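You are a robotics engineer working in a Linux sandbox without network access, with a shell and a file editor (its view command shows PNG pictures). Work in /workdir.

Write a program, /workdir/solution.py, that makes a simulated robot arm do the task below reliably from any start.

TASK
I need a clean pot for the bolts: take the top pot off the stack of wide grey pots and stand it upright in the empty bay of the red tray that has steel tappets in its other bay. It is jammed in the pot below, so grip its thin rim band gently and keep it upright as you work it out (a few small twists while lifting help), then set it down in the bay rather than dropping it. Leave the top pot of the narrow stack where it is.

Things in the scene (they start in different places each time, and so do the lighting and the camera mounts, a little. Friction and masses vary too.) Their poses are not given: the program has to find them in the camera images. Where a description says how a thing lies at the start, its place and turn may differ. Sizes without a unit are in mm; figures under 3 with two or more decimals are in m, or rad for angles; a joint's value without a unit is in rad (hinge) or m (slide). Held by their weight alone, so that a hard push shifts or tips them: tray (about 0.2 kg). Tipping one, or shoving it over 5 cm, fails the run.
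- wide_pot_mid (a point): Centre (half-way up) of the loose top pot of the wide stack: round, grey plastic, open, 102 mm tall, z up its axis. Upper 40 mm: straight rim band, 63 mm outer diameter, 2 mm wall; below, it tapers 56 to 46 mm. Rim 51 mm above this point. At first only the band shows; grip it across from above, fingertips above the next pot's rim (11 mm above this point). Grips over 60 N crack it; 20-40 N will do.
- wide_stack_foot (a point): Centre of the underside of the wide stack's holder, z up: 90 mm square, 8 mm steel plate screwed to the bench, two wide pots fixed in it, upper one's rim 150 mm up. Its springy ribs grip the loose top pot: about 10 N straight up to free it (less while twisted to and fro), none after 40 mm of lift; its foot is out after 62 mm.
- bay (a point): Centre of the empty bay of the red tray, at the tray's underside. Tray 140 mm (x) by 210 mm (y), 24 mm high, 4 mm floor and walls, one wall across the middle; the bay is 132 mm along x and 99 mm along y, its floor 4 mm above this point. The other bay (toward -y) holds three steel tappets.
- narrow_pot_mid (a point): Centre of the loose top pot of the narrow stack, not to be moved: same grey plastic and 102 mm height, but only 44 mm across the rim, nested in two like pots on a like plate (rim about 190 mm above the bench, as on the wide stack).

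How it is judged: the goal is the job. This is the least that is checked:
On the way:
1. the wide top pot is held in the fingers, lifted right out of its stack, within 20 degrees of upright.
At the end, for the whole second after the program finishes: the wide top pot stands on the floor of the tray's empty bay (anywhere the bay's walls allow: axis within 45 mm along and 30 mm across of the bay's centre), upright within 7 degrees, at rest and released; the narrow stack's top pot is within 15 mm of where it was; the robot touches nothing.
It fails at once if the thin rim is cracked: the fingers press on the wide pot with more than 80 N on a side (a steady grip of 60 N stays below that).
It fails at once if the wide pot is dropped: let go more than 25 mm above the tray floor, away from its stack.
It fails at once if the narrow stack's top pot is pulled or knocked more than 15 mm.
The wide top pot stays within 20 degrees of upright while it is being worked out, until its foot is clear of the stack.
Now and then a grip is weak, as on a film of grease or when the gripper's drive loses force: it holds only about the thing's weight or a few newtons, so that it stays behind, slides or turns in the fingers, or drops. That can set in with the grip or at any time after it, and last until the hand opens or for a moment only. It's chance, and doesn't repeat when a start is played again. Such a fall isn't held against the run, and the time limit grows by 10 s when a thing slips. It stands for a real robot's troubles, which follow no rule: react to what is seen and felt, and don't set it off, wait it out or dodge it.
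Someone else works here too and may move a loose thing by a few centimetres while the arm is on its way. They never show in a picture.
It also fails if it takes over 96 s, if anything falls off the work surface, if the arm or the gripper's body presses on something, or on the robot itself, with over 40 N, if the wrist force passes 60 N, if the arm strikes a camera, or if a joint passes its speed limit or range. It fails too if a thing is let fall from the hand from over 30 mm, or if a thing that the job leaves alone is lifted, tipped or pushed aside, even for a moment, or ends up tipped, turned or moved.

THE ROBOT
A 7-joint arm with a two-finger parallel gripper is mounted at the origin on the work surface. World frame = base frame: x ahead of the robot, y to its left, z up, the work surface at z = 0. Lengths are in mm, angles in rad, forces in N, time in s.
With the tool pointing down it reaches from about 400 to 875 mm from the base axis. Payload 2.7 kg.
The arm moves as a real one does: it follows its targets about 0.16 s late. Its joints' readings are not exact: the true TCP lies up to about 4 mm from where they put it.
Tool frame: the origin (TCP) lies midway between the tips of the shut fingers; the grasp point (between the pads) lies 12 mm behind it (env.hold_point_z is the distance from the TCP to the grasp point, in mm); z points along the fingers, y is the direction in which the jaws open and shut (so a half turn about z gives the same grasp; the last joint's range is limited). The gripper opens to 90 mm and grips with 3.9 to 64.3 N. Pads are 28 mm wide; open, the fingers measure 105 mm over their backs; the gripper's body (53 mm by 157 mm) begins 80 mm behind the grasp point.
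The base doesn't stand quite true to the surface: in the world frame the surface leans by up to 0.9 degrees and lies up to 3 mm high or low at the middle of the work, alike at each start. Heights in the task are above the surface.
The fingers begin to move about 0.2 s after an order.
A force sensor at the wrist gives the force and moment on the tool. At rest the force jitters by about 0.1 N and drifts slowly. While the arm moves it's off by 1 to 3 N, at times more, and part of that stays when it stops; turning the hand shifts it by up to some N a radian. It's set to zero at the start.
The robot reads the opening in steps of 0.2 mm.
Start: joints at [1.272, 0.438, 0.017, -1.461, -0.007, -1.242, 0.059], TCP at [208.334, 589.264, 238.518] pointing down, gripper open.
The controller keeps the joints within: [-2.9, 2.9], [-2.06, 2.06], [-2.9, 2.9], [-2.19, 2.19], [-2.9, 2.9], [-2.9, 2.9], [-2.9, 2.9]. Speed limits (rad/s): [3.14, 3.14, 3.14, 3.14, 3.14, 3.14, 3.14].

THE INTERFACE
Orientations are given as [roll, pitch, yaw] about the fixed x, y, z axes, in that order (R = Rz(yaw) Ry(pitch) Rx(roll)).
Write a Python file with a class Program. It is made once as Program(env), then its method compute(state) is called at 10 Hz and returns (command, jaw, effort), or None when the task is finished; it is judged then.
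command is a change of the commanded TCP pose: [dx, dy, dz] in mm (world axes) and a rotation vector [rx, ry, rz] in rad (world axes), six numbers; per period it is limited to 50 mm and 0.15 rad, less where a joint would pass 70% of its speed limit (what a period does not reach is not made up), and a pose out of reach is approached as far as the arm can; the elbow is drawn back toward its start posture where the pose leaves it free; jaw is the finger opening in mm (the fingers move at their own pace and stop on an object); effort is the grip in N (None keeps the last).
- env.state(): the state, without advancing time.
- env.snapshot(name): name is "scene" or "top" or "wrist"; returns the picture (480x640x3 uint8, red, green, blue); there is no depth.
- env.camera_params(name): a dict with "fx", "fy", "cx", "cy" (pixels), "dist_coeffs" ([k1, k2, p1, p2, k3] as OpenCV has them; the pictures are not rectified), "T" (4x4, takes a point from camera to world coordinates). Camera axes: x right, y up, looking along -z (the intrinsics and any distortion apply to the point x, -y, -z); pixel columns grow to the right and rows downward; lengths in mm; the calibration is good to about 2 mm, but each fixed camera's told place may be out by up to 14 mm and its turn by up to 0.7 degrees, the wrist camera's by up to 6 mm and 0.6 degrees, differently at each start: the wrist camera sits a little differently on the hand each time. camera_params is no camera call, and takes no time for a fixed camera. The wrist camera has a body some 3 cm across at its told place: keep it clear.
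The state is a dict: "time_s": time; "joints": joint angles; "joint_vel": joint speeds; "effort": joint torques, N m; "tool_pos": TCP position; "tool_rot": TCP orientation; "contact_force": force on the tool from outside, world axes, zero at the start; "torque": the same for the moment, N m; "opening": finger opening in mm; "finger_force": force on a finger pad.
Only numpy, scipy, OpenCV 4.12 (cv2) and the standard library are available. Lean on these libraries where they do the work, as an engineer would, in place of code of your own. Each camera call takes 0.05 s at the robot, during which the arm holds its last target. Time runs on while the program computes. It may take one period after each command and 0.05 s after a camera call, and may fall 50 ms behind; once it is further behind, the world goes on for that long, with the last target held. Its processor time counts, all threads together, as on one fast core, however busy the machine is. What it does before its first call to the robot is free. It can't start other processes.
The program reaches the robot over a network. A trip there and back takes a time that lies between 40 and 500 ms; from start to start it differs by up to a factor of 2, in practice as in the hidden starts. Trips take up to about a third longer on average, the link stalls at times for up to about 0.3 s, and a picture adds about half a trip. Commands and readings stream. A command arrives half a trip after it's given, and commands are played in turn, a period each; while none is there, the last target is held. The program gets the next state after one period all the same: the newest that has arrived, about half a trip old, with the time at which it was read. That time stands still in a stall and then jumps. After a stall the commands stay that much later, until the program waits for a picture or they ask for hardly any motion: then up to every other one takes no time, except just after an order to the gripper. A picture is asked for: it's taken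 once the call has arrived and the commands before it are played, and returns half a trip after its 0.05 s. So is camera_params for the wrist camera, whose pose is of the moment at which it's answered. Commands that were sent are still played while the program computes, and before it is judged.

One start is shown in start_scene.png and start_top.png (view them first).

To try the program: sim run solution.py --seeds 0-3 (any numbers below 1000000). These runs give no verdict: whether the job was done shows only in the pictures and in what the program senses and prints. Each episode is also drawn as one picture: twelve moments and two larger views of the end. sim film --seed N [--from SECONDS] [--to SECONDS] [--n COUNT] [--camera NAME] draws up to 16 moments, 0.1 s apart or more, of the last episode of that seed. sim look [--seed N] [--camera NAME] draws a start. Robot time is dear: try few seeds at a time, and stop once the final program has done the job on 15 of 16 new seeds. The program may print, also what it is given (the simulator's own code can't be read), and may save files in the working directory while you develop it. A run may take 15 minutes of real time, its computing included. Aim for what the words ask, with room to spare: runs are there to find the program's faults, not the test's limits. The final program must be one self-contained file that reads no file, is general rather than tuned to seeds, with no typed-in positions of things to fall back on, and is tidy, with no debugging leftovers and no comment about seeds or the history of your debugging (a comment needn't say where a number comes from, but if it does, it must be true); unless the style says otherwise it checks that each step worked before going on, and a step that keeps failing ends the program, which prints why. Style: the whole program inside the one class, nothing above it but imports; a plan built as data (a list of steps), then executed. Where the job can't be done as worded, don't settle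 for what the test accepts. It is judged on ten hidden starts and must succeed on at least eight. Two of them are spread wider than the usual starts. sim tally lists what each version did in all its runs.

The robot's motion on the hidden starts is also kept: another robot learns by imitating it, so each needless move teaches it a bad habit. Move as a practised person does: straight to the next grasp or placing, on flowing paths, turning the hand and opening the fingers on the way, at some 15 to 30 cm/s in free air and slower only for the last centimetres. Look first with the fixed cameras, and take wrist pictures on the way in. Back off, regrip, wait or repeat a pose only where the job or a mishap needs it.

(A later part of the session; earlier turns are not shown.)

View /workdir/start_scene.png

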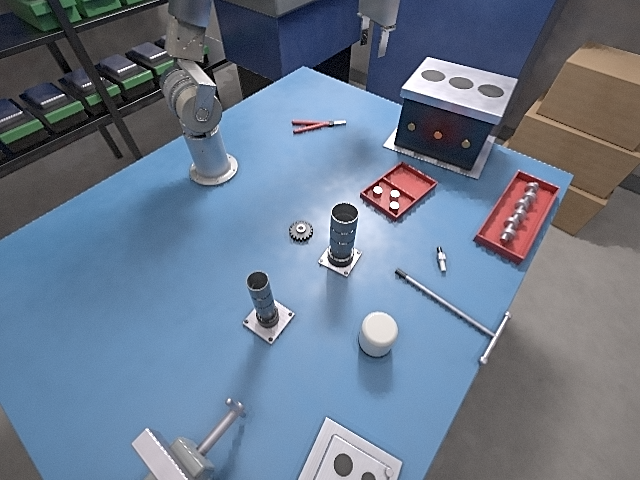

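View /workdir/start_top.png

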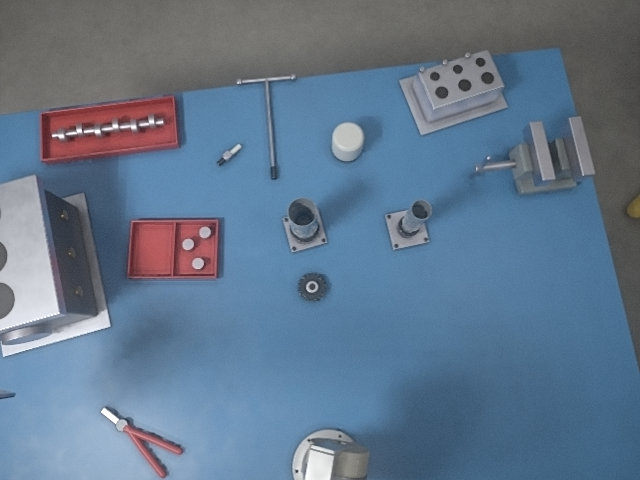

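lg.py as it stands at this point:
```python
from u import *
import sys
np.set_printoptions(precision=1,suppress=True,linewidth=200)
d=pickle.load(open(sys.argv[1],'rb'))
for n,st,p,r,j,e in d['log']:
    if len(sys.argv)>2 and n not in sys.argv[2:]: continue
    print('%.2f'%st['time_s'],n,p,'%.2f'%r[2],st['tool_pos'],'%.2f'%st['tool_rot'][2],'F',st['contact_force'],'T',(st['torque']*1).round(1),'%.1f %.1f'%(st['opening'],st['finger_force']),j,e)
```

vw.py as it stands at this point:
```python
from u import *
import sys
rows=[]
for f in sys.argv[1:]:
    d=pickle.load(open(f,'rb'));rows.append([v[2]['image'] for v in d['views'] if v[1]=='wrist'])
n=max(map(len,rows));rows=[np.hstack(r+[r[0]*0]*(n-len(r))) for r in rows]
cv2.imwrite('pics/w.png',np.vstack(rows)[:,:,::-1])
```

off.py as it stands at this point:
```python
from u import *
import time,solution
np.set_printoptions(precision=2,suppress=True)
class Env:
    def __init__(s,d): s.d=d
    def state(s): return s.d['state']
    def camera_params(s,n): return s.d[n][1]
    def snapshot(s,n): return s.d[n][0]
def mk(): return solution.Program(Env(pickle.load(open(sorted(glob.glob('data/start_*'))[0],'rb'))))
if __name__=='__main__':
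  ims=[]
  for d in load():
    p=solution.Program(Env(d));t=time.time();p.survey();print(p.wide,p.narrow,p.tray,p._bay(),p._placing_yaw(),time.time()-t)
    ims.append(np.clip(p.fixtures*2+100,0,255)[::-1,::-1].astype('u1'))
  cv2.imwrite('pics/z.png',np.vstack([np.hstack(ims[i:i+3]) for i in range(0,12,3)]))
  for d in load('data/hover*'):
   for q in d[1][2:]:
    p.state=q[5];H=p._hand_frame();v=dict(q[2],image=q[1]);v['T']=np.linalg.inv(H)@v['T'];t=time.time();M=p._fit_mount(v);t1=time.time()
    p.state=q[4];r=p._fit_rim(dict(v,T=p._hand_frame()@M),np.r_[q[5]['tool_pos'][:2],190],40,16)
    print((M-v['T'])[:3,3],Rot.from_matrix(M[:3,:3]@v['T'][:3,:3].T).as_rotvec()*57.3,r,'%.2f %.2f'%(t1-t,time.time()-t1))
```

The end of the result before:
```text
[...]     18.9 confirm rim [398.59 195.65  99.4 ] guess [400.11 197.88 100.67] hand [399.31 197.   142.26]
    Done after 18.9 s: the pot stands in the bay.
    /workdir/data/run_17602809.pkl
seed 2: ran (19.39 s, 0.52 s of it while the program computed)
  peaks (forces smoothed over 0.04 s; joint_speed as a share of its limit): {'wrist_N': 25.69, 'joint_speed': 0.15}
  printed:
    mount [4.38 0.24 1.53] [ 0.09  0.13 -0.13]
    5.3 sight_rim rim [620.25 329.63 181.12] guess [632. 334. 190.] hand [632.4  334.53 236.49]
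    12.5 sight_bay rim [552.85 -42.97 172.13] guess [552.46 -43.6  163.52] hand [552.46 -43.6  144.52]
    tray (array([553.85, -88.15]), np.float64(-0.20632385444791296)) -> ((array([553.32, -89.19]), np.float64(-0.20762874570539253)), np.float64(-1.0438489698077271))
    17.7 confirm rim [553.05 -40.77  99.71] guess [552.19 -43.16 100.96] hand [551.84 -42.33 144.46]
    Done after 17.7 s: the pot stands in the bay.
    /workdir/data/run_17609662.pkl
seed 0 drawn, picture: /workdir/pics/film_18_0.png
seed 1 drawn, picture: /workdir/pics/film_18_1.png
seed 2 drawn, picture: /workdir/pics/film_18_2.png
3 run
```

```bash
cd /workdir; python3 lg.py data/run_17603800.pkl | tail -n +15; python3 vw.py data/run_*
```

View /workdir/pics/w.png

View /workdir/pics/film_18_0.png

```text
2.94 approach_stack [432.7 351.1 264.9] 1.23 [299.8 496.6 285.2] 1.23 F [ 1.1  1.1 -0.2] T [0. 0. 0.] 89.5 0.0 90.0 32.0
3.07 sight_rim [446.1 336.9 253.1] 1.23 [322.1 471.3 285.4] 1.23 F [-0.3  0.9  0.3] T [-0. -0.  0.] 89.5 0.0 90.0 32.0
3.17 sight_rim [455.7 326.7 242.5] 1.23 [338.7 453.6 285.4] 1.23 F [ 0.4 -1.2 -0.9] T [-0.1 -0.1 -0. ] 89.5 0.0 90.0 32.0
3.23 sight_rim [460.4 321.7 236.9] 1.23 [344.5 447.4 285.2] 1.23 F [-0.4 -0.7  0.5] T [ 0.  0. -0.] 89.5 0.0 90.0 32.0
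3.31 sight_rim [462. 320. 235.] 1.23 [354.2 436.9 284.5] 1.23 F [ 0.3 -0.4 -0.5] T [0.1 0.1 0. ] 89.5 0.0 90.0 32.0
3.44 sight_rim [462. 320. 235.] 1.23 [376.7 413.1 284.2] 1.23 F [-0.4  0.1  1.2] T [-0.  0. -0.] 89.5 0.0 90.0 32.0
3.56 sight_rim [462. 320. 235.] 1.23 [397.8 391.  283.1] 1.23 F [ 0.8 -1.7 -0.6] T [-0. -0.  0.] 89.5 0.0 90.0 32.0
3.63 grip_rim [461.7 319.9 233.8] 1.23 [411.  377.2 281.8] 1.23 F [-1.1 -0.2 -1.9] T [-0. -0. -0.] 89.5 0.0 90.0 32.0
5.17 grip_rim [460.7 319.7 230.2] 1.23 [462.1 320.5 235.9] 1.23 F [-0.4 -0.5 -0.1] T [ 0.  0. -0.] 89.5 0.0 90.0 32.0
5.36 grip_rim [458.7 319.2 222.9] 1.23 [462.1 320.4 235.9] 1.23 F [-0.3  0.1  0.3] T [-0.  0. -0.] 89.5 0.0 90.0 32.0
5.45 grip_rim [456.  318.6 213.2] 1.23 [462.1 320.4 235.9] 1.23 F [-0.3  0.   0.1] T [-0.  0.  0.] 89.5 0.0 90.0 32.0
5.49 grip_rim [453.3 318.  202.4] 1.23 [462.1 320.4 235.9] 1.23 F [ 0.  -0.1  0.2] T [-0.  0. -0.] 89.5 0.0 81.0 32.0
5.66 grip_rim [451.3 317.6 191.7] 1.23 [462.2 320.4 235.9] 1.23 F [ 0.  -0.  -0.1] T [-0.  0. -0.] 89.5 0.0 81.0 32.0
5.75 grip_rim [450.3 317.3 181.3] 1.23 [462.2 320.5 235.8] 1.23 F [-0.2 -0.2  0.3] T [ 0.  0. -0.] 89.5 0.0 81.0 32.0
5.83 grip_rim [449.9 317.3 171. ] 1.23 [462.2 320.4 235. ] 1.23 F [-0.1 -0.2  0.2] T [-0. -0. -0.] 89.5 0.0 81.0 32.0
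5.92 grip_rim [449.9 317.3 161.9] 1.23 [461.5 320.2 233. ] 1.23 F [ 0.3 -0.3  0.2] T [-0.  0.  0.] 89.5 0.0 81.0 32.0
6.03 grip_rim [449.9 317.3 155. ] 1.23 [460.4 320.  228.7] 1.23 F [0.2 0.2 0.5] T [-0. -0. -0.] 89.5 0.0 81.0 32.0
6.14 grip_rim [449.9 317.3 151.6] 1.23 [458.1 319.3 220.5] 1.23 F [-0.6  0.3  0. ] T [-0. -0.  0.] 89.5 0.0 81.0 32.0
6.26 grip_rim [449.9 317.3 150.5] 1.23 [456.1 318.5 212.7] 1.23 F [-0.9 -0.4  0.5] T [ 0. -0.  0.] 89.5 0.0 81.0 32.0
6.33 grip_rim [449.9 317.3 150.5] 1.23 [455.2 318.1 207.3] 1.23 F [-0.8 -0.5  1.4] T [0. 0. 0.] 89.5 0.0 0.0 32.0
6.42 grip_rim [449.9 317.3 150.5] 1.23 [453.2 317.3 197.2] 1.23 F [-1.2 -0.1 -0.8] T [-0.  0. -0.] 83.3 0.0 0.0 32.0
6.54 grip_rim [449.9 317.3 150.5] 1.23 [451.4 317.  184.9] 1.23 F [-1.  -0.8  0. ] T [0. 0. 0.] 81.2 0.0 0.0 32.0
6.62 grip_rim [449.9 317.3 150.5] 1.23 [450.6 317.3 176.4] 1.23 F [-0.7  0.1  0.1] T [-0.  0. -0.] 81.0 0.0 0.0 32.0
6.74 grip_rim [449.9 317.3 150.5] 1.23 [449.9 317.9 165.5] 1.23 F [-0.4 -0.   0.1] T [ 0.  0. -0.] 81.0 0.0 0.0 32.0
6.82 grip_rim [449.9 317.3 150.5] 1.23 [449.9 317.8 159.8] 1.23 F [ 0.  -0.1 -0.7] T [ 0.  0. -0.] 81.0 0.0 0.0 32.0
6.89 grip_rim [449.9 317.3 150.5] 1.23 [449.9 317.6 155.6] 1.23 F [ 0.  -0.1  0.7] T [0. 0. 0.] 81.0 0.0 0.0 32.0
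7.06 grip_rim [449.9 317.3 150.5] 1.23 [450.2 317.5 151.9] 1.23 F [-0.2  0.  -0.2] T [-0.  0.  0.] 81.0 0.0 0.0 32.0
7.16 grip_rim [449.9 317.3 150.5] 1.23 [450.3 317.6 151.5] 1.23 F [-0.1  0.4  0.3] T [-0.  0.  0.] 79.6 0.0 0.0 32.0
7.23 grip_rim [449.9 317.3 150.5] 1.23 [450.2 317.7 151.3] 1.23 F [-0.1  0.5 -0.1] T [ 0.  0. -0.] 72.7 0.0 0.0 32.0
7.36 grip_rim [449.9 317.3 150.5] 1.23 [451.2 317.6 151.3] 1.23 F [-1.3  0.6  7.8] T [0.1 0.3 0. ] 62.5 32.0 0.0 32.0
7.45 work_out [449.9 317.3 150.7] 1.24 [451.2 317.7 151.3] 1.23 F [-0.5 -2.4 10.6] T [-0.5  0.2  0.1] 62.5 32.0 0.0 32.0
7.55 work_out [449.9 317.3 151.5] 1.25 [451.2 317.8 151.3] 1.23 F [-1.7 -3.5 13.6] T [-0.7  0.4  0.1] 62.5 32.0 0.0 32.0
7.64 work_out [449.9 317.3 153.1] 1.28 [451.2 317.8 151.2] 1.23 F [-2.7 -4.4 16.1] T [-0.9  0.7  0.2] 62.5 32.0 0.0 32.0
7.74 work_out [449.9 317.3 155.2] 1.30 [451.3 317.8 151.2] 1.23 F [-2.9 -4.5 17. ] T [-1.   0.6  0.1] 62.5 32.0 0.0 32.0
7.85 work_out [449.9 317.3 157.8] 1.31 [451.3 317.8 151.1] 1.23 F [-3.3 -5.  16.6] T [-1.   0.9  0. ] 62.5 32.0 0.0 32.0
7.93 work_out [449.9 317.3 160.5] 1.28 [451.4 317.8 151.1] 1.23 F [-4.6 -5.6 19.1] T [-1.1  1.2  0. ] 62.5 32.0 0.0 32.0
8.00 work_out [449.9 317.3 163.5] 1.23 [451.4 317.8 151.1] 1.23 F [-4.4 -5.2 19.9] T [-1.1  1.1  0. ] 62.5 32.0 0.0 32.0
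8.15 work_out [449.9 317.3 166.5] 1.18 [451.4 317.8 151.1] 1.23 F [-5.1 -5.3 22.7] T [-1.1  1.2 -0. ] 62.5 32.0 0.0 32.0
8.25 work_out [449.9 317.3 169.6] 1.16 [451.4 317.8 151. ] 1.23 F [-5.1 -5.5 24.8] T [-1.1  1.2 -0.3] 62.5 32.0 0.0 32.0
8.34 work_out [449.9 317.3 172.7] 1.18 [451.6 317.9 151.1] 1.24 F [-3.8 -4.9 16.2] T [-1.   0.8 -0.4] 62.5 32.0 0.0 32.0
8.45 work_out [449.9 317.3 176. ] 1.23 [451.7 317.8 151.2] 1.26 F [-1.1 -3.3  7.4] T [-0.8  0.1 -0.5] 62.5 32.0 0.0 32.0
8.55 work_out [449.9 317.3 179.4] 1.28 [451.4 317.7 151.3] 1.28 F [ 3.  -1.5 -7. ] T [-0.4 -0.9 -0.4] 62.5 32.0 0.0 32.0
8.66 work_out [449.9 317.3 183.1] 1.31 [450.8 317.5 152.4] 1.29 F [  6.7  -0.3 -16.3] T [-0.  -1.8 -0. ] 62.5 32.0 0.0 32.0
8.75 work_out [449.9 317.3 187.3] 1.30 [450.3 317.1 153.8] 1.28 F [ 10.3   1.2 -13.3] T [ 0.1 -2.4  0.2] 62.6 32.0 0.0 32.0
8.80 work_out [449.9 317.3 192.6] 1.28 [450.1 316.9 154.6] 1.26 F [ 12.5  -0.7 -15.8] T [-0.2 -3.1  0.2] 62.6 32.0 0.0 32.0
8.88 work_out [449.9 317.3 199.8] 1.25 [449.9 316.8 156.4] 1.23 F [ 10.5   1.  -17.3] T [ 0.2 -2.7  0.2] 62.6 32.0 0.0 32.0
9.03 work_out [449.9 317.3 209.6] 1.24 [449.9 316.5 160.5] 1.19 F [  9.9   1.1 -15.9] T [ 0.4 -2.6  0. ] 62.6 32.0 0.0 32.0
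9.16 work_out [449.9 317.3 221. ] 1.23 [449.8 316.6 164.7] 1.20 F [ 10.2   2.3 -15.2] T [ 0.5 -2.6 -0.1] 62.6 32.1 0.0 32.0
9.26 carry [449.9 314.6 232.6] 1.23 [449.8 316.3 168.6] 1.23 F [  9.4   1.6 -12.3] T [ 0.4 -2.5 -0.1] 62.6 32.1 0.0 32.0
9.34 carry [449.7 306.5 242.2] 1.23 [449.8 316.4 171.9] 1.26 F [  9.2   1.8 -10.9] T [ 0.3 -2.4 -0.1] 62.6 32.1 0.0 32.0
9.43 carry [449.4 290.  248.5] 1.23 [449.8 316.5 175.3] 1.28 F [ 7.9  1.1 -8.2] T [ 0.2 -2.3 -0.1] 62.6 32.1 0.0 32.0
9.52 carry [449.  267.6 251. ] 1.23 [449.8 316.4 179.3] 1.29 F [ 6.9  0.7 -7.4] T [ 0.1 -2.1 -0. ] 62.6 32.1 0.0 32.0
9.62 carry [448.5 242.2 250.7] 1.23 [449.6 316.4 184.8] 1.28 F [ 7.3  0.4 -4.7] T [ 0.1 -1.9 -0. ] 62.6 32.1 0.0 32.0
9.69 carry [448.  216.7 248.2] 1.23 [449.5 316.5 188.9] 1.27 F [ 5.8  0.1 -4.2] T [ 0.  -1.6 -0. ] 62.6 32.0 0.0 32.0
9.79 carry [447.5 191.4 244.2] 1.23 [448.9 316.4 196.7] 1.25 F [ 0.7  1.7 -4.4] T [ 0.2 -0.7 -0. ] 62.5 32.0 0.0 32.0
9.96 carry [447.  166.2 239.2] 1.23 [447.5 317.2 216.6] 1.24 F [-1.1  0.2 -1.6] T [-0.  0.  0.] 62.5 32.0 0.0 32.0
10.04 carry [446.5 141.1 233.8] 1.23 [447.9 316.3 227.5] 1.24 F [-0.   1.6 -0.8] T [ 0.  0. -0.] 62.5 32.0 0.0 32.0
10.14 carry [446.  115.9 228.5] 1.23 [447.5 311.  238.8] 1.24 F [-0.1  2.  -1.7] T [0.1 0.  0. ] 62.5 32.0 0.0 32.0
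10.25 carry [445.5  90.7 223.1] 1.23 [450.5 297.2 249.6] 1.24 F [-1.6  1.8  0.5] T [ 0.1 -0.   0. ] 62.5 32.0 0.0 32.0
10.35 carry [445.   65.6 217.8] 1.23 [451.3 275.2 253.7] 1.24 F [ 0.1 -0.9 -1.2] T [ 0. -0. -0.] 62.5 32.0 0.0 32.0
10.44 carry [444.5  40.4 212.5] 1.23 [450.1 251.4 254.3] 1.24 F [-0.7  2.2 -0.2] T [ 0. -0. -0.] 62.5 32.0 0.0 32.0
10.55 carry [444.   15.3 207.1] 1.23 [449.3 223.  252.5] 1.24 F [ 0.8 -0.3  0.5] T [-0.  0.  0.] 62.5 32.0 0.0 32.0
10.65 carry [443.5  -9.9 201.8] 1.23 [448.8 197.8 249. ] 1.24 F [ 0.7 -0.9  0.7] T [-0.  0. -0.] 62.5 32.0 0.0 32.0
10.76 carry [443.  -35.1 196.4] 1.23 [448.2 170.5 243.9] 1.24 F [-1.3 -1.2  1.1] T [-0.  0.  0.] 62.5 32.0 0.0 32.0
10.85 carry [442.5 -60.2 191.1] 1.23 [447.8 147.4 239.1] 1.24 F [-0.9 -1.2 -1.7] T [ 0.  0. -0.] 62.5 32.0 0.0 32.0
10.93 carry [442.  -85.4 185.7] 1.23 [447.4 126.4 234.7] 1.24 F [ 0.4 -1.2 -1.4] T [ 0. -0.  0.] 62.5 32.0 0.0 32.0
11.03 carry [ 441.5 -110.5  180.4] 1.23 [446.9 101.2 229.3] 1.24 F [ 0.4 -1.  -0.1] T [0. 0. 0.] 62.5 32.0 0.0 32.0
11.12 carry [ 441.  -135.7  175.1] 1.23 [446.5  78.2 224.4] 1.24 F [-1.  -0.5 -0.3] T [ 0.  0. -0.] 62.5 32.0 0.0 32.0
11.25 carry [ 440.5 -160.9  169.7] 1.23 [445.9  46.8 218.2] 1.24 F [ 0.   0.9 -0.2] T [-0.  0. -0.] 62.5 32.0 0.0 32.0
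11.36 carry [ 440.  -186.   164.4] 1.23 [445.6  19.6 214.3] 1.24 F [-0.6 -0.8 -0.1] T [-0.  0. -0.] 62.5 32.0 0.0 32.0
11.43 carry [ 439.5 -211.2  159. ] 1.23 [445.4   0.8 211.3] 1.24 F [ 0.2 -0.8 -2.5] T [ 0.  0. -0.] 62.5 32.0 0.0 32.0
11.53 carry [ 439.  -236.3  153.7] 1.23 [445.  -24.3 206.3] 1.24 F [-0.5 -0.8 -1.1] T [ 0.  0. -0.] 62.5 32.0 0.0 32.0
11.60 sight_bay [ 438.6 -258.7  148.9] 1.23 [444.7 -41.1 202.7] 1.24 F [-0.9  0.  -0.4] T [-0.  0. -0.] 62.5 32.0 0.0 32.0
11.75 sight_bay [ 438.3 -275.5  145.4] 1.23 [442.7 -78.7 193.8] 1.24 F [ 0.5 -1.7 -0.1] T [-0.  0.  0.] 62.5 32.0 0.0 32.0
11.82 sight_bay [ 438.1 -283.9  143.6] 1.23 [440.3 -97.2 188.5] 1.24 F [-2.  -0.7 -0.1] T [-0.  0. -0.] 62.5 32.0 0.0 32.0
11.93 sight_bay [ 438.  -286.7  143. ] 1.23 [ 438.3 -124.   181.8] 1.24 F [ 1.8 -1.3 -0.5] T [0. 0. 0.] 62.5 32.0 0.0 32.0
12.05 sight_bay [ 438.  -286.7  143. ] 1.23 [ 438.  -153.1  175.8] 1.24 F [-0.2  0.6 -2. ] T [0. 0. 0.] 62.5 32.0 0.0 32.0
12.15 sight_bay [ 438.  -286.7  143. ] 1.23 [ 437.6 -178.3  170.6] 1.24 F [ 1.5 -0.1 -1. ] T [ 0. -0. -0.] 62.5 32.0 0.0 32.0
12.25 set_down [ 438.2 -286.7  141.9] 1.23 [ 436.4 -204.5  165.6] 1.23 F [ 0.1  1.8 -0.8] T [ 0.  0. -0.] 62.5 32.0 0.0 32.0
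13.28 set_down [ 438.7 -286.9  138.5] 1.23 [ 438.2 -285.9  143.9] 1.23 F [-0.2 -0.3 -0.5] T [-0.  0. -0.] 62.5 32.0 0.0 32.0
13.38 set_down [ 439.6 -287.2  131.9] 1.23 [ 438.2 -286.   143.8] 1.23 F [-0.1  0.  -0.7] T [-0.  0. -0.] 62.5 32.0 0.0 32.0
13.47 set_down [ 440.8 -287.6  123. ] 1.23 [ 438.1 -286.1  143.8] 1.23 F [-0.5 -0.1 -0.5] T [0. 0. 0.] 62.5 32.0 0.0 32.0
13.59 set_down [ 442.1 -288.   112.7] 1.23 [ 438.1 -286.1  143.8] 1.23 F [-0.3  0.1 -0.6] T [-0.  0.  0.] 62.5 32.0 0.0 8.0
13.69 set_down [ 443.  -288.3  101.8] 1.23 [ 438.1 -286.2  143.8] 1.23 F [-0.1  0.3 -0.2] T [-0.  0. -0.] 62.5 32.0 0.0 8.0
13.78 set_down [ 443.5 -288.4   91.5] 1.23 [ 438.1 -286.2  143.8] 1.23 F [-0.3  0.3 -0.3] T [0. 0. 0.] 62.5 32.0 0.0 8.0
13.88 set_down [ 443.6 -288.5   83.5] 1.23 [ 438.6 -286.5  143.6] 1.23 F [-0.5 -0.  -0.7] T [ 0.  0. -0.] 62.5 32.0 0.0 8.0
13.90 set_down [ 443.6 -288.5   79.3] 1.23 [ 438.7 -286.6  143.5] 1.23 F [-0.8  0.  -0.2] T [0. 0. 0.] 62.5 32.0 0.0 8.0
14.00 set_down [ 443.6 -288.5   77.9] 1.23 [ 440.4 -287.4  142.6] 1.23 F [-0.4  0.7  0.4] T [0. 0. 0.] 62.5 32.0 0.0 8.0
14.12 set_down [ 443.6 -288.5   77.8] 1.23 [ 443.2 -288.7  137.6] 1.23 F [0.1 0.3 0.1] T [-0. -0. -0.] 62.5 32.0 0.0 8.0
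14.27 set_down [ 443.6 -288.5   77.6] 1.23 [ 442.9 -288.3  124.7] 1.23 F [-0.5 -1.  -0.8] T [0. 0. 0.] 62.9 8.0 0.0 8.0
14.37 set_down [ 443.6 -288.5   77. ] 1.23 [ 442.8 -288.2  114.9] 1.23 F [-0.5  0.2 -0.4] T [ 0.  0. -0.] 62.9 8.0 0.0 8.0
14.47 set_down [ 443.6 -288.5   76.3] 1.23 [ 443.3 -288.6  104. ] 1.23 F [ 0.   0.1 -0.3] T [-0.  0.  0.] 62.9 8.0 0.0 8.0
14.57 set_down [ 443.6 -288.5   75.5] 1.23 [ 443.3 -288.7   94. ] 1.23 F [-0.1 -0.3 -0.4] T [ 0.  0. -0.] 62.9 8.0 0.0 8.0
14.68 set_down [ 443.6 -288.5   74.7] 1.23 [ 443.2 -288.6   86. ] 1.23 F [-0.   0.3 -1.2] T [0. 0. 0.] 62.9 8.0 0.0 8.0
14.80 set_down [ 443.6 -288.5   73.9] 1.23 [ 443.4 -288.2   80.5] 1.23 F [-0.2 -0.1 -0.6] T [-0.  0. -0.] 62.9 8.0 0.0 8.0
14.90 set_down [ 443.6 -288.5   73.1] 1.23 [ 443.9 -287.8   79.1] 1.23 F [-0.4 -0.3 -0.6] T [-0.  0.  0.] 62.9 8.0 0.0 8.0
15.00 set_down [ 443.6 -288.5   72.3] 1.23 [ 444.2 -287.4   78.4] 1.23 F [-0.2  0.1 -0.8] T [ 0. -0. -0.] 62.9 8.0 0.0 8.0
15.10 set_down [ 443.6 -288.5   71.5] 1.23 [ 444.  -287.7   77.8] 1.23 F [-0.1  0.4 -0.2] T [0. 0. 0.] 62.9 8.0 0.0 8.0
15.17 set_down [ 443.6 -288.5   70.7] 1.23 [ 443.9 -287.8   77.4] 1.23 F [-0.7  0.2 -0.4] T [-0.  0. -0.] 62.9 8.0 0.0 8.0
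15.30 set_down [ 443.6 -288.5   69.9] 1.23 [ 443.8 -287.9   76.5] 1.23 F [-0.1 -0.1 -0.6] T [-0.  0.  0.] 62.9 8.0 0.0 8.0
15.40 set_down [ 443.6 -288.5   69.1] 1.23 [ 443.8 -287.9   75.9] 1.23 F [-0.2 -0.1 -0.5] T [-0.  0.  0.] 62.9 8.0 0.0 8.0
15.50 set_down [ 443.6 -288.5   68.3] 1.23 [ 443.8 -288.    75.3] 1.23 F [-0.1 -0.3 -0.5] T [ 0.  0. -0.] 62.9 8.0 0.0 8.0
15.59 set_down [ 443.6 -288.5   67.5] 1.23 [ 443.8 -288.    74.7] 1.23 F [-0.2 -0.3 -0.4] T [-0.  0.  0.] 62.9 8.0 0.0 8.0
15.64 set_down [ 443.6 -288.5   66.7] 1.23 [ 443.8 -288.1   74.4] 1.23 F [ 0.3 -0.3 -0.7] T [ 0. -0. -0.] 62.9 8.0 0.0 8.0
15.74 set_down [ 443.6 -288.5   65.9] 1.23 [ 443.9 -288.1   73.8] 1.23 F [ 0.5  0.1 -0.5] T [-0.  0.  0.] 62.9 8.0 0.0 8.0
15.90 set_down [ 443.6 -288.5   65.1] 1.23 [ 444.  -288.2   72.9] 1.23 F [ 0.1  0.2 -0.7] T [0. 0. 0.] 62.9 8.0 0.0 8.0
16.00 set_down [ 443.6 -288.5   64.3] 1.23 [ 444.1 -288.2   72.4] 1.23 F [ 0.   0.4 -0.4] T [0. 0. 0.] 62.9 8.0 0.0 8.0
16.03 set_down [ 443.6 -288.5   63.5] 1.23 [ 444.1 -288.2   72.2] 1.23 F [ 0.1  0.2 -0.2] T [ 0.  0. -0.] 62.9 8.0 0.0 8.0
16.19 set_down [ 443.6 -288.5   62.7] 1.23 [ 443.9 -288.1   70.4] 1.23 F [0.5 0.7 2.4] T [ 0.1 -0.1  0. ] 62.9 8.0 0.0 8.0
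16.28 release [ 443.6 -288.5   62. ] 1.23 [ 444.1 -288.1   70.2] 1.23 F [-1.1  2.1  9.5] T [ 0.5  0.4 -0. ] 62.9 8.0 90.0 8.0
16.37 release [ 443.6 -288.5   61.5] 1.23 [ 444.4 -288.2   70. ] 1.23 F [-1.1  2.  10.7] T [ 0.6  0.4 -0. ] 62.9 8.0 90.0 8.0
16.44 release [ 443.6 -288.5   61.2] 1.23 [ 444.7 -288.2   69.8] 1.23 F [-2.1  3.1 15.5] T [0.7 0.5 0. ] 62.9 8.0 90.0 8.0
16.57 release [ 443.6 -288.5   61.1] 1.23 [ 444.7 -288.4   69.4] 1.23 F [-2.9  3.9 17.6] T [0.8 0.6 0. ] 62.9 8.0 90.0 8.0
16.68 release [ 443.6 -288.5   61.1] 1.23 [ 444.7 -288.4   68.9] 1.23 F [-3.3  4.2 17.4] T [ 0.8  0.7 -0. ] 62.9 8.0 90.0 8.0
16.79 release [ 443.6 -288.5   61.1] 1.23 [ 444.6 -288.6   68. ] 1.23 F [-2.7  3.1 16.6] T [0.7 0.7 0. ] 62.9 8.0 90.0 8.0
16.88 release [ 443.6 -288.5   61.1] 1.23 [ 444.6 -288.7   67.2] 1.23 F [-2.1  2.9 17.5] T [0.7 0.7 0. ] 62.9 8.0 90.0 8.0
16.98 release [ 443.6 -288.5   61.1] 1.23 [ 444.5 -288.8   66.4] 1.23 F [-2.9  2.9 17.2] T [0.6 0.7 0. ] 62.9 8.0 90.0 8.0
17.05 release [ 443.6 -288.5   61.1] 1.23 [ 444.6 -288.9   65.9] 1.23 F [-1.   0.4  7.3] T [0.2 0.4 0. ] 63.1 2.7 90.0 8.0
17.20 release [ 443.6 -288.5   62.9] 1.23 [ 443.8 -288.    62.5] 1.23 F [ 0.  -0.2 -0.3] T [0. 0. 0.] 76.9 0.0 90.0 8.0
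17.29 release [ 443.6 -288.5   68.2] 1.23 [ 443.6 -288.    62. ] 1.23 F [-0.2 -0.4 -0.2] T [ 0.  0. -0.] 86.6 0.0 90.0 8.0
17.40 release [ 443.6 -288.5   78.9] 1.23 [ 443.7 -288.1   61.8] 1.23 F [-0.4 -0.2  0. ] T [-0.  0. -0.] 89.4 0.0 90.0 8.0
17.48 release [ 443.6 -288.5   93.1] 1.23 [ 443.7 -288.1   61.6] 1.23 F [-0.1 -0.1 -0.5] T [-0.  0. -0.] 89.5 0.0 90.0 8.0
17.54 release [ 443.6 -288.5  109.1] 1.23 [ 443.6 -288.    61.5] 1.23 F [-0.1 -0.2 -0. ] T [-0.  0.  0.] 89.5 0.0 90.0 8.0
17.69 confirm [ 443.6 -288.5  123.3] 1.23 [ 443.5 -288.    61.2] 1.23 F [-0.3 -0.1 -0.6] T [-0.  0.  0.] 89.5 0.0 90.0 8.0
17.78 confirm [ 443.6 -288.5  134. ] 1.23 [ 443.5 -288.    61.1] 1.23 F [-0.4 -0.1 -0.3] T [-0.  0. -0.] 89.5 0.0 90.0 8.0
17.89 confirm [ 443.6 -288.5  139.3] 1.23 [ 443.5 -288.    61. ] 1.23 F [-0.4  0.4 -0.3] T [0. 0. 0.] 89.5 0.0 90.0 8.0
17.98 confirm [ 443.6 -288.5  141.1] 1.23 [ 443.5 -288.2   61.4] 1.23 F [-0.1 -0.  -0.5] T [-0.  -0.1 -0. ] 89.5 0.0 90.0 8.0
18.07 confirm [ 443.6 -288.5  141.1] 1.23 [ 441.4 -286.9   64.9] 1.23 F [-0.2  1.1 -0.3] T [-0.  0. -0.] 89.5 0.0 90.0 8.0
18.19 confirm [ 443.6 -288.5  141.1] 1.23 [ 440.1 -286.2   77.7] 1.23 F [-1.5 -1.5 -1.2] T [0. 0. 0.] 89.5 0.0 90.0 8.0
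18.27 confirm [ 443.6 -288.5  141.1] 1.23 [ 441.7 -287.2   90.7] 1.23 F [ 0.1 -0.3 -0.1] T [-0. -0. -0.] 89.5 0.0 90.0 8.0
```

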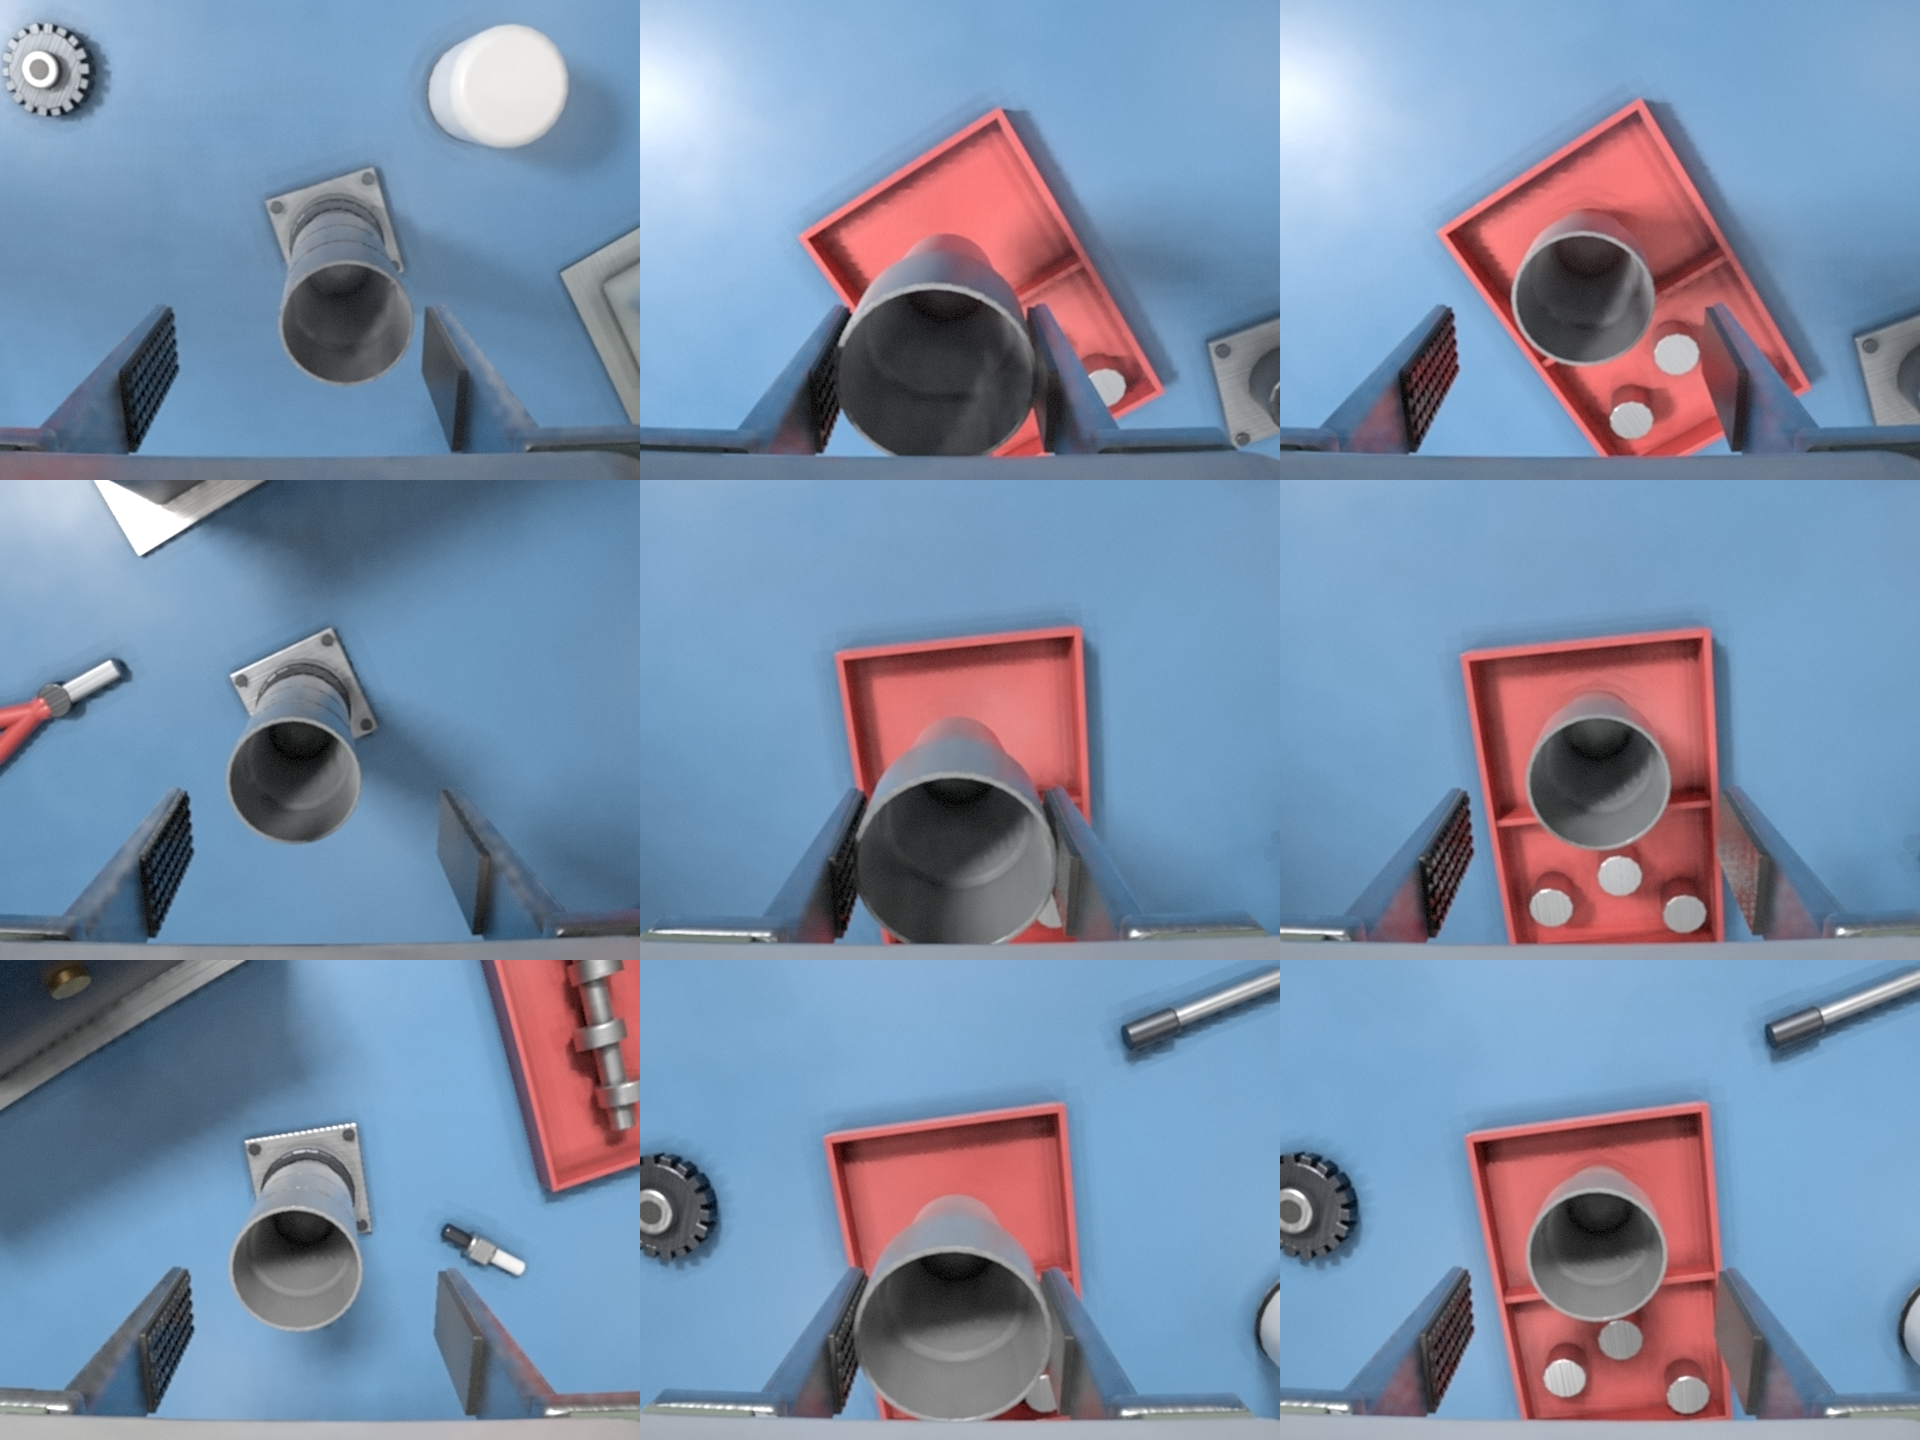

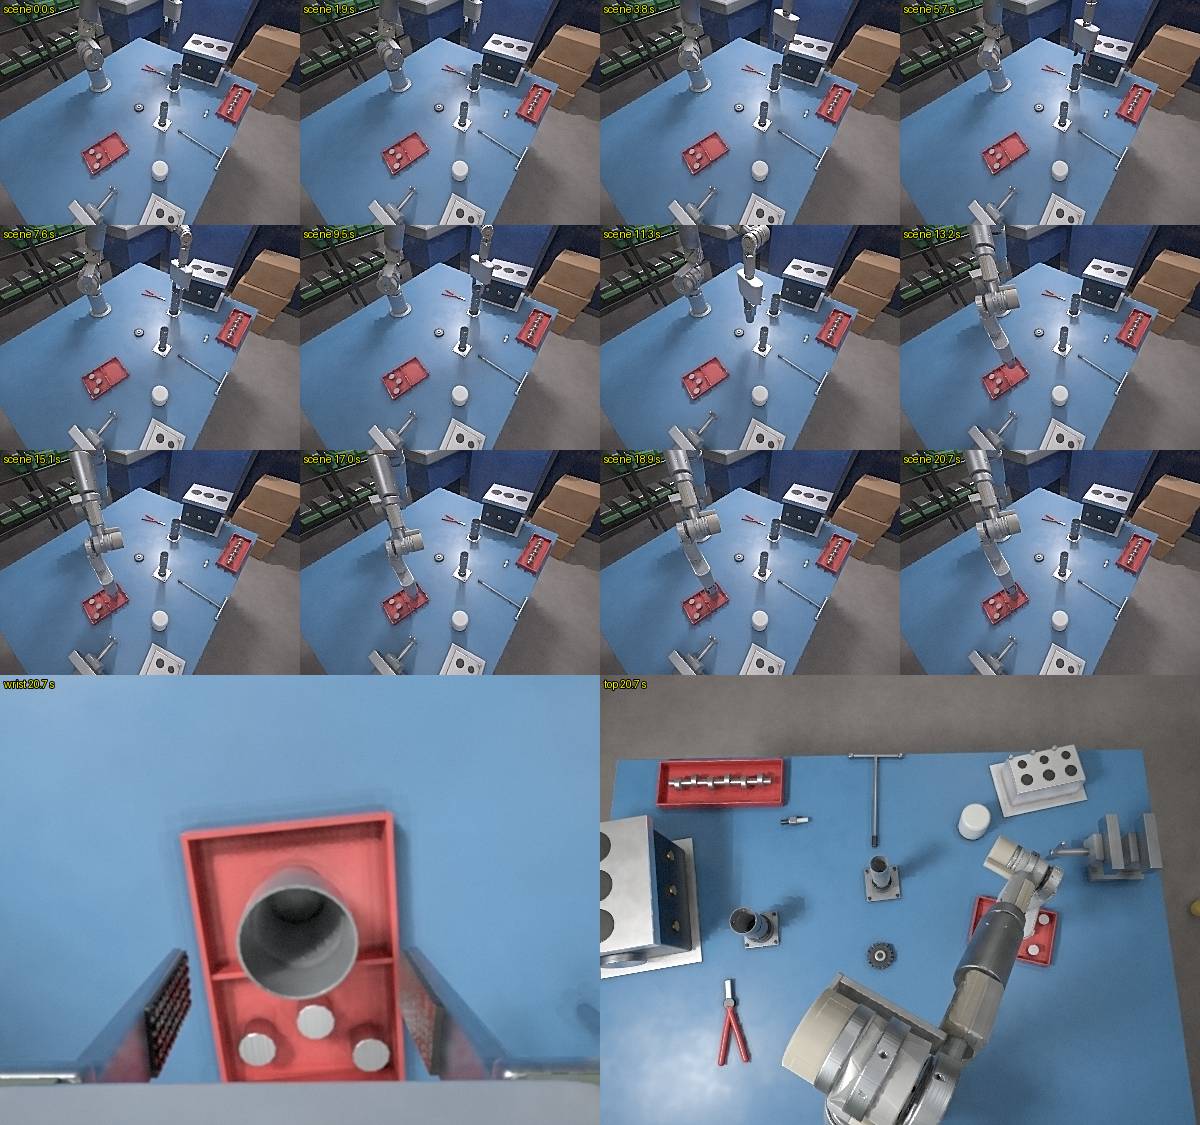

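```bash
cd /workdir; cat > tr.py <<'E'
from off import *
import sys
for f in sorted(glob.glob('data/run_*')):
    d=pickle.load(open(f,'rb'));p=mk();p.__dict__.update(d['attrs'])
    V=[v for v in d['views'] if v[0]=='sight_bay' and v[1]=='wrist']
    if not V: continue
    v=V[-1][2]
    L=[l for l in d['log'] if l[0] in('set_down','release')]
    c=[l[1]['tool_pos'][2] for l in L if l[1]['contact_force'][2]>2.5 and l[1]['tool_pos'][2]<100]
    if not c: continue
    cen,yaw=p.tray;x0=np.r_[cen+p.map_shift,yaw*100,p.floor-4]
    e=p._edges(v['image'],1.0)
    def lines(x):
        o=[]
        for h in (p.TRAY_HALF,p.TRAY_HALF-4):
            r=p._rectangle(h,12);o.append(p._at_height(x[:2]+p._turned(np.vstack([r,r[0]]),x[2]/100),x[3]+24))
        return p._project(v,np.array(o))
    x,q=p._climb(lambda x:p._along(e,lines(x)),x0,1.0)
    print(f,'contact floor %.1f'%(c[0]+p.hang[2]),'sil %.1f'%p.floor,'edge %.1f'%(x[3]+4),x-x0,'%.2f'%q,'stack surf %.1f'%(p.rim[2]-190),p.rim[:2],cen,'hang',p.hang)
E
python3 tr.py; python3 lg.py data/run_17609662.pkl grip_rim work_out | tail -30
```

```text
data/run_17602809.pkl contact floor -3.1 sil -1.3 edge 1.0 [-2.24  0.19 -0.18  2.32] 0.47 stack surf -4.8 [ 584.66 -249.01] [398.92 168.68] hang [  0.32   0.86 -71.54]
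data/run_17603800.pkl contact floor -1.7 sil 2.3 edge -3.0 [-0.23  0.69 -0.2  -5.27] 0.49 stack surf -9.7 [449.92 317.88] [ 443.77 -336.41] hang [ -0.21  -1.15 -71.85]
data/run_17609662.pkl contact floor -2.3 sil -1.0 edge -5.1 [-0.95  0.2  -1.02 -4.1 ] 0.52 stack surf -8.9 [620.25 329.63] [553.32 -89.19] hang [  0.39   0.63 -74.39]
6.58 grip_rim [619.8 329.1 150.6] 1.23 [623.8 330.1 201.2] 1.23 F [ 0.6 -0.4 -1.3] T [-0.  0.  0.] 86.9 0.0 81.0 32.0
6.67 grip_rim [619.8 329.1 150.6] 1.23 [622.1 329.  192.6] 1.23 F [-0.3 -0.4 -1. ] T [-0.  0. -0.] 81.8 0.0 0.0 32.0
6.78 grip_rim [619.8 329.1 150.6] 1.23 [621.5 328.6 184.5] 1.23 F [ 0.6  0.2 -0.1] T [-0.  0. -0.] 81.2 0.0 0.0 32.0
6.88 grip_rim [619.8 329.1 150.6] 1.23 [620.7 329.2 174.3] 1.23 F [ 0.6 -0.4  1.6] T [-0.  0.  0.] 81.0 0.0 0.0 32.0
6.97 grip_rim [619.8 329.1 150.6] 1.23 [620.  329.6 165.4] 1.23 F [-0.5 -0.7 -0.4] T [-0.  0. -0.] 81.0 0.0 0.0 32.0
7.07 grip_rim [619.8 329.1 150.6] 1.23 [619.9 329.9 159.3] 1.23 F [-0.1 -0.1 -0.2] T [ 0.  0. -0.] 81.0 0.0 0.0 32.0
7.16 grip_rim [619.8 329.1 150.6] 1.23 [619.5 330.4 154.9] 1.23 F [ 0.3 -0.2  0.2] T [-0.  0. -0.] 81.0 0.0 0.0 32.0
7.27 grip_rim [619.8 329.1 150.6] 1.23 [619.4 330.6 152.3] 1.23 F [-0.3 -0.3  0.3] T [-0.  0. -0.] 81.0 0.0 0.0 32.0
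7.37 grip_rim [619.8 329.1 150.6] 1.23 [619.7 330.2 151.8] 1.23 F [-0.4  0.2  0.2] T [0. 0. 0.] 81.0 0.0 0.0 32.0
7.42 grip_rim [619.8 329.1 150.6] 1.23 [619.9 330.  151.6] 1.23 F [-0.3 -0.2 -0. ] T [-0. -0.  0.] 77.7 0.0 0.0 32.0
7.52 grip_rim [619.8 329.1 150.6] 1.23 [620.  329.7 151.4] 1.23 F [-0.   0.1 -0.2] T [-0.  0.  0.] 67.9 0.0 0.0 32.0
7.62 grip_rim [619.8 329.1 150.6] 1.23 [619.5 330.  151.2] 1.23 F [-5.6 -0.5  9.6] T [-0.1  1.2 -0. ] 62.6 32.0 0.0 32.0
7.77 work_out [619.8 329.1 150.9] 1.24 [619.6 330.  151.2] 1.23 F [-7.2 -2.1 12.3] T [-0.4  1.6  0. ] 62.6 32.0 0.0 32.0
7.87 work_out [619.8 329.1 151.7] 1.25 [619.7 330.  151.2] 1.23 F [-9.4 -2.9 14.7] T [-0.5  2.   0. ] 62.6 32.0 0.0 32.0
7.98 work_out [619.8 329.1 153.2] 1.28 [619.7 330.  151.1] 1.23 F [-9.8 -3.3 16.3] T [-0.6  2.2  0. ] 62.6 32.0 0.0 32.0
8.08 work_out [619.8 329.1 155.4] 1.30 [619.7 330.  151.1] 1.23 F [-10.5  -3.3  17.8] T [-0.6  2.3  0. ] 62.6 32.0 0.0 32.0
8.16 work_out [619.8 329.1 157.9] 1.31 [619.7 330.  151.1] 1.23 F [-10.6  -3.3  18.4] T [-0.7  2.3  0. ] 62.6 32.0 0.0 32.0
8.27 work_out [619.8 329.1 160.7] 1.28 [619.7 330.  151.1] 1.23 F [-11.2  -3.5  19.6] T [-0.7  2.4  0. ] 62.6 32.0 0.0 32.0
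8.35 work_out [619.8 329.1 163.6] 1.23 [619.7 330.  151.1] 1.23 F [-11.4  -3.8  20.6] T [-0.7  2.5  0. ] 62.6 32.0 0.0 32.0
8.46 work_out [619.8 329.1 166.7] 1.18 [619.7 330.  151.1] 1.23 F [-11.5  -3.7  21.6] T [-0.7  2.5 -0.1] 62.6 32.0 0.0 32.0
8.57 work_out [619.8 329.1 169.7] 1.16 [619.8 330.  151.1] 1.24 F [-10.3  -3.2  19.7] T [-0.6  2.2 -0.3] 62.6 32.0 0.0 32.0
8.67 work_out [619.8 329.1 172.9] 1.18 [620.  329.8 150. ] 1.26 F [ 0.4 -0.  -0.1] T [ 0.  0. -0.] 62.9 6.7 0.0 32.0
8.77 work_out [619.8 329.1 176.1] 1.23 [620.1 330.  149.7] 1.28 F [-1.1  0.  -1. ] T [ 0.1  0.3 -0. ] 62.9 6.3 0.0 32.0
8.88 work_out [619.8 329.1 179.5] 1.28 [620.  329.4 152.1] 1.30 F [ 1.3 -0.1 -0.8] T [-0.  -0.2  0. ] 62.9 6.3 0.0 32.0
8.97 work_out [619.8 329.1 183.3] 1.31 [619.2 328.5 154.6] 1.29 F [ 2.3  0.  -7.8] T [-0.  -0.8  0.1] 62.5 32.0 0.0 32.0
9.01 work_out [619.8 329.1 187.5] 1.30 [618.8 328.2 155.2] 1.28 F [ 2.7  1.5 -9.3] T [ 0.3 -0.9  0.3] 62.5 32.0 0.0 32.0
9.17 work_out [619.8 329.1 192.8] 1.28 [618.5 327.8 157.8] 1.23 F [  5.    0.  -16.9] T [ 0.3 -1.3  0.3] 62.5 32.0 0.0 32.0
9.25 work_out [619.8 329.1 200. ] 1.25 [618.4 327.7 159.7] 1.20 F [  5.6   1.5 -18. ] T [ 0.3 -1.4  0.2] 62.5 32.0 0.0 32.0
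9.34 work_out [619.8 329.1 209.7] 1.24 [618.3 327.6 162.4] 1.18 F [  5.2   1.7 -18.7] T [ 0.4 -1.3  0.1] 62.5 32.0 0.0 32.0
9.44 work_out [619.8 329.1 221.1] 1.23 [618.4 327.5 166.1] 1.20 F [  5.8   1.6 -17.2] T [ 0.4 -1.4 -0. ] 62.5 32.0 0.0 32.0
```

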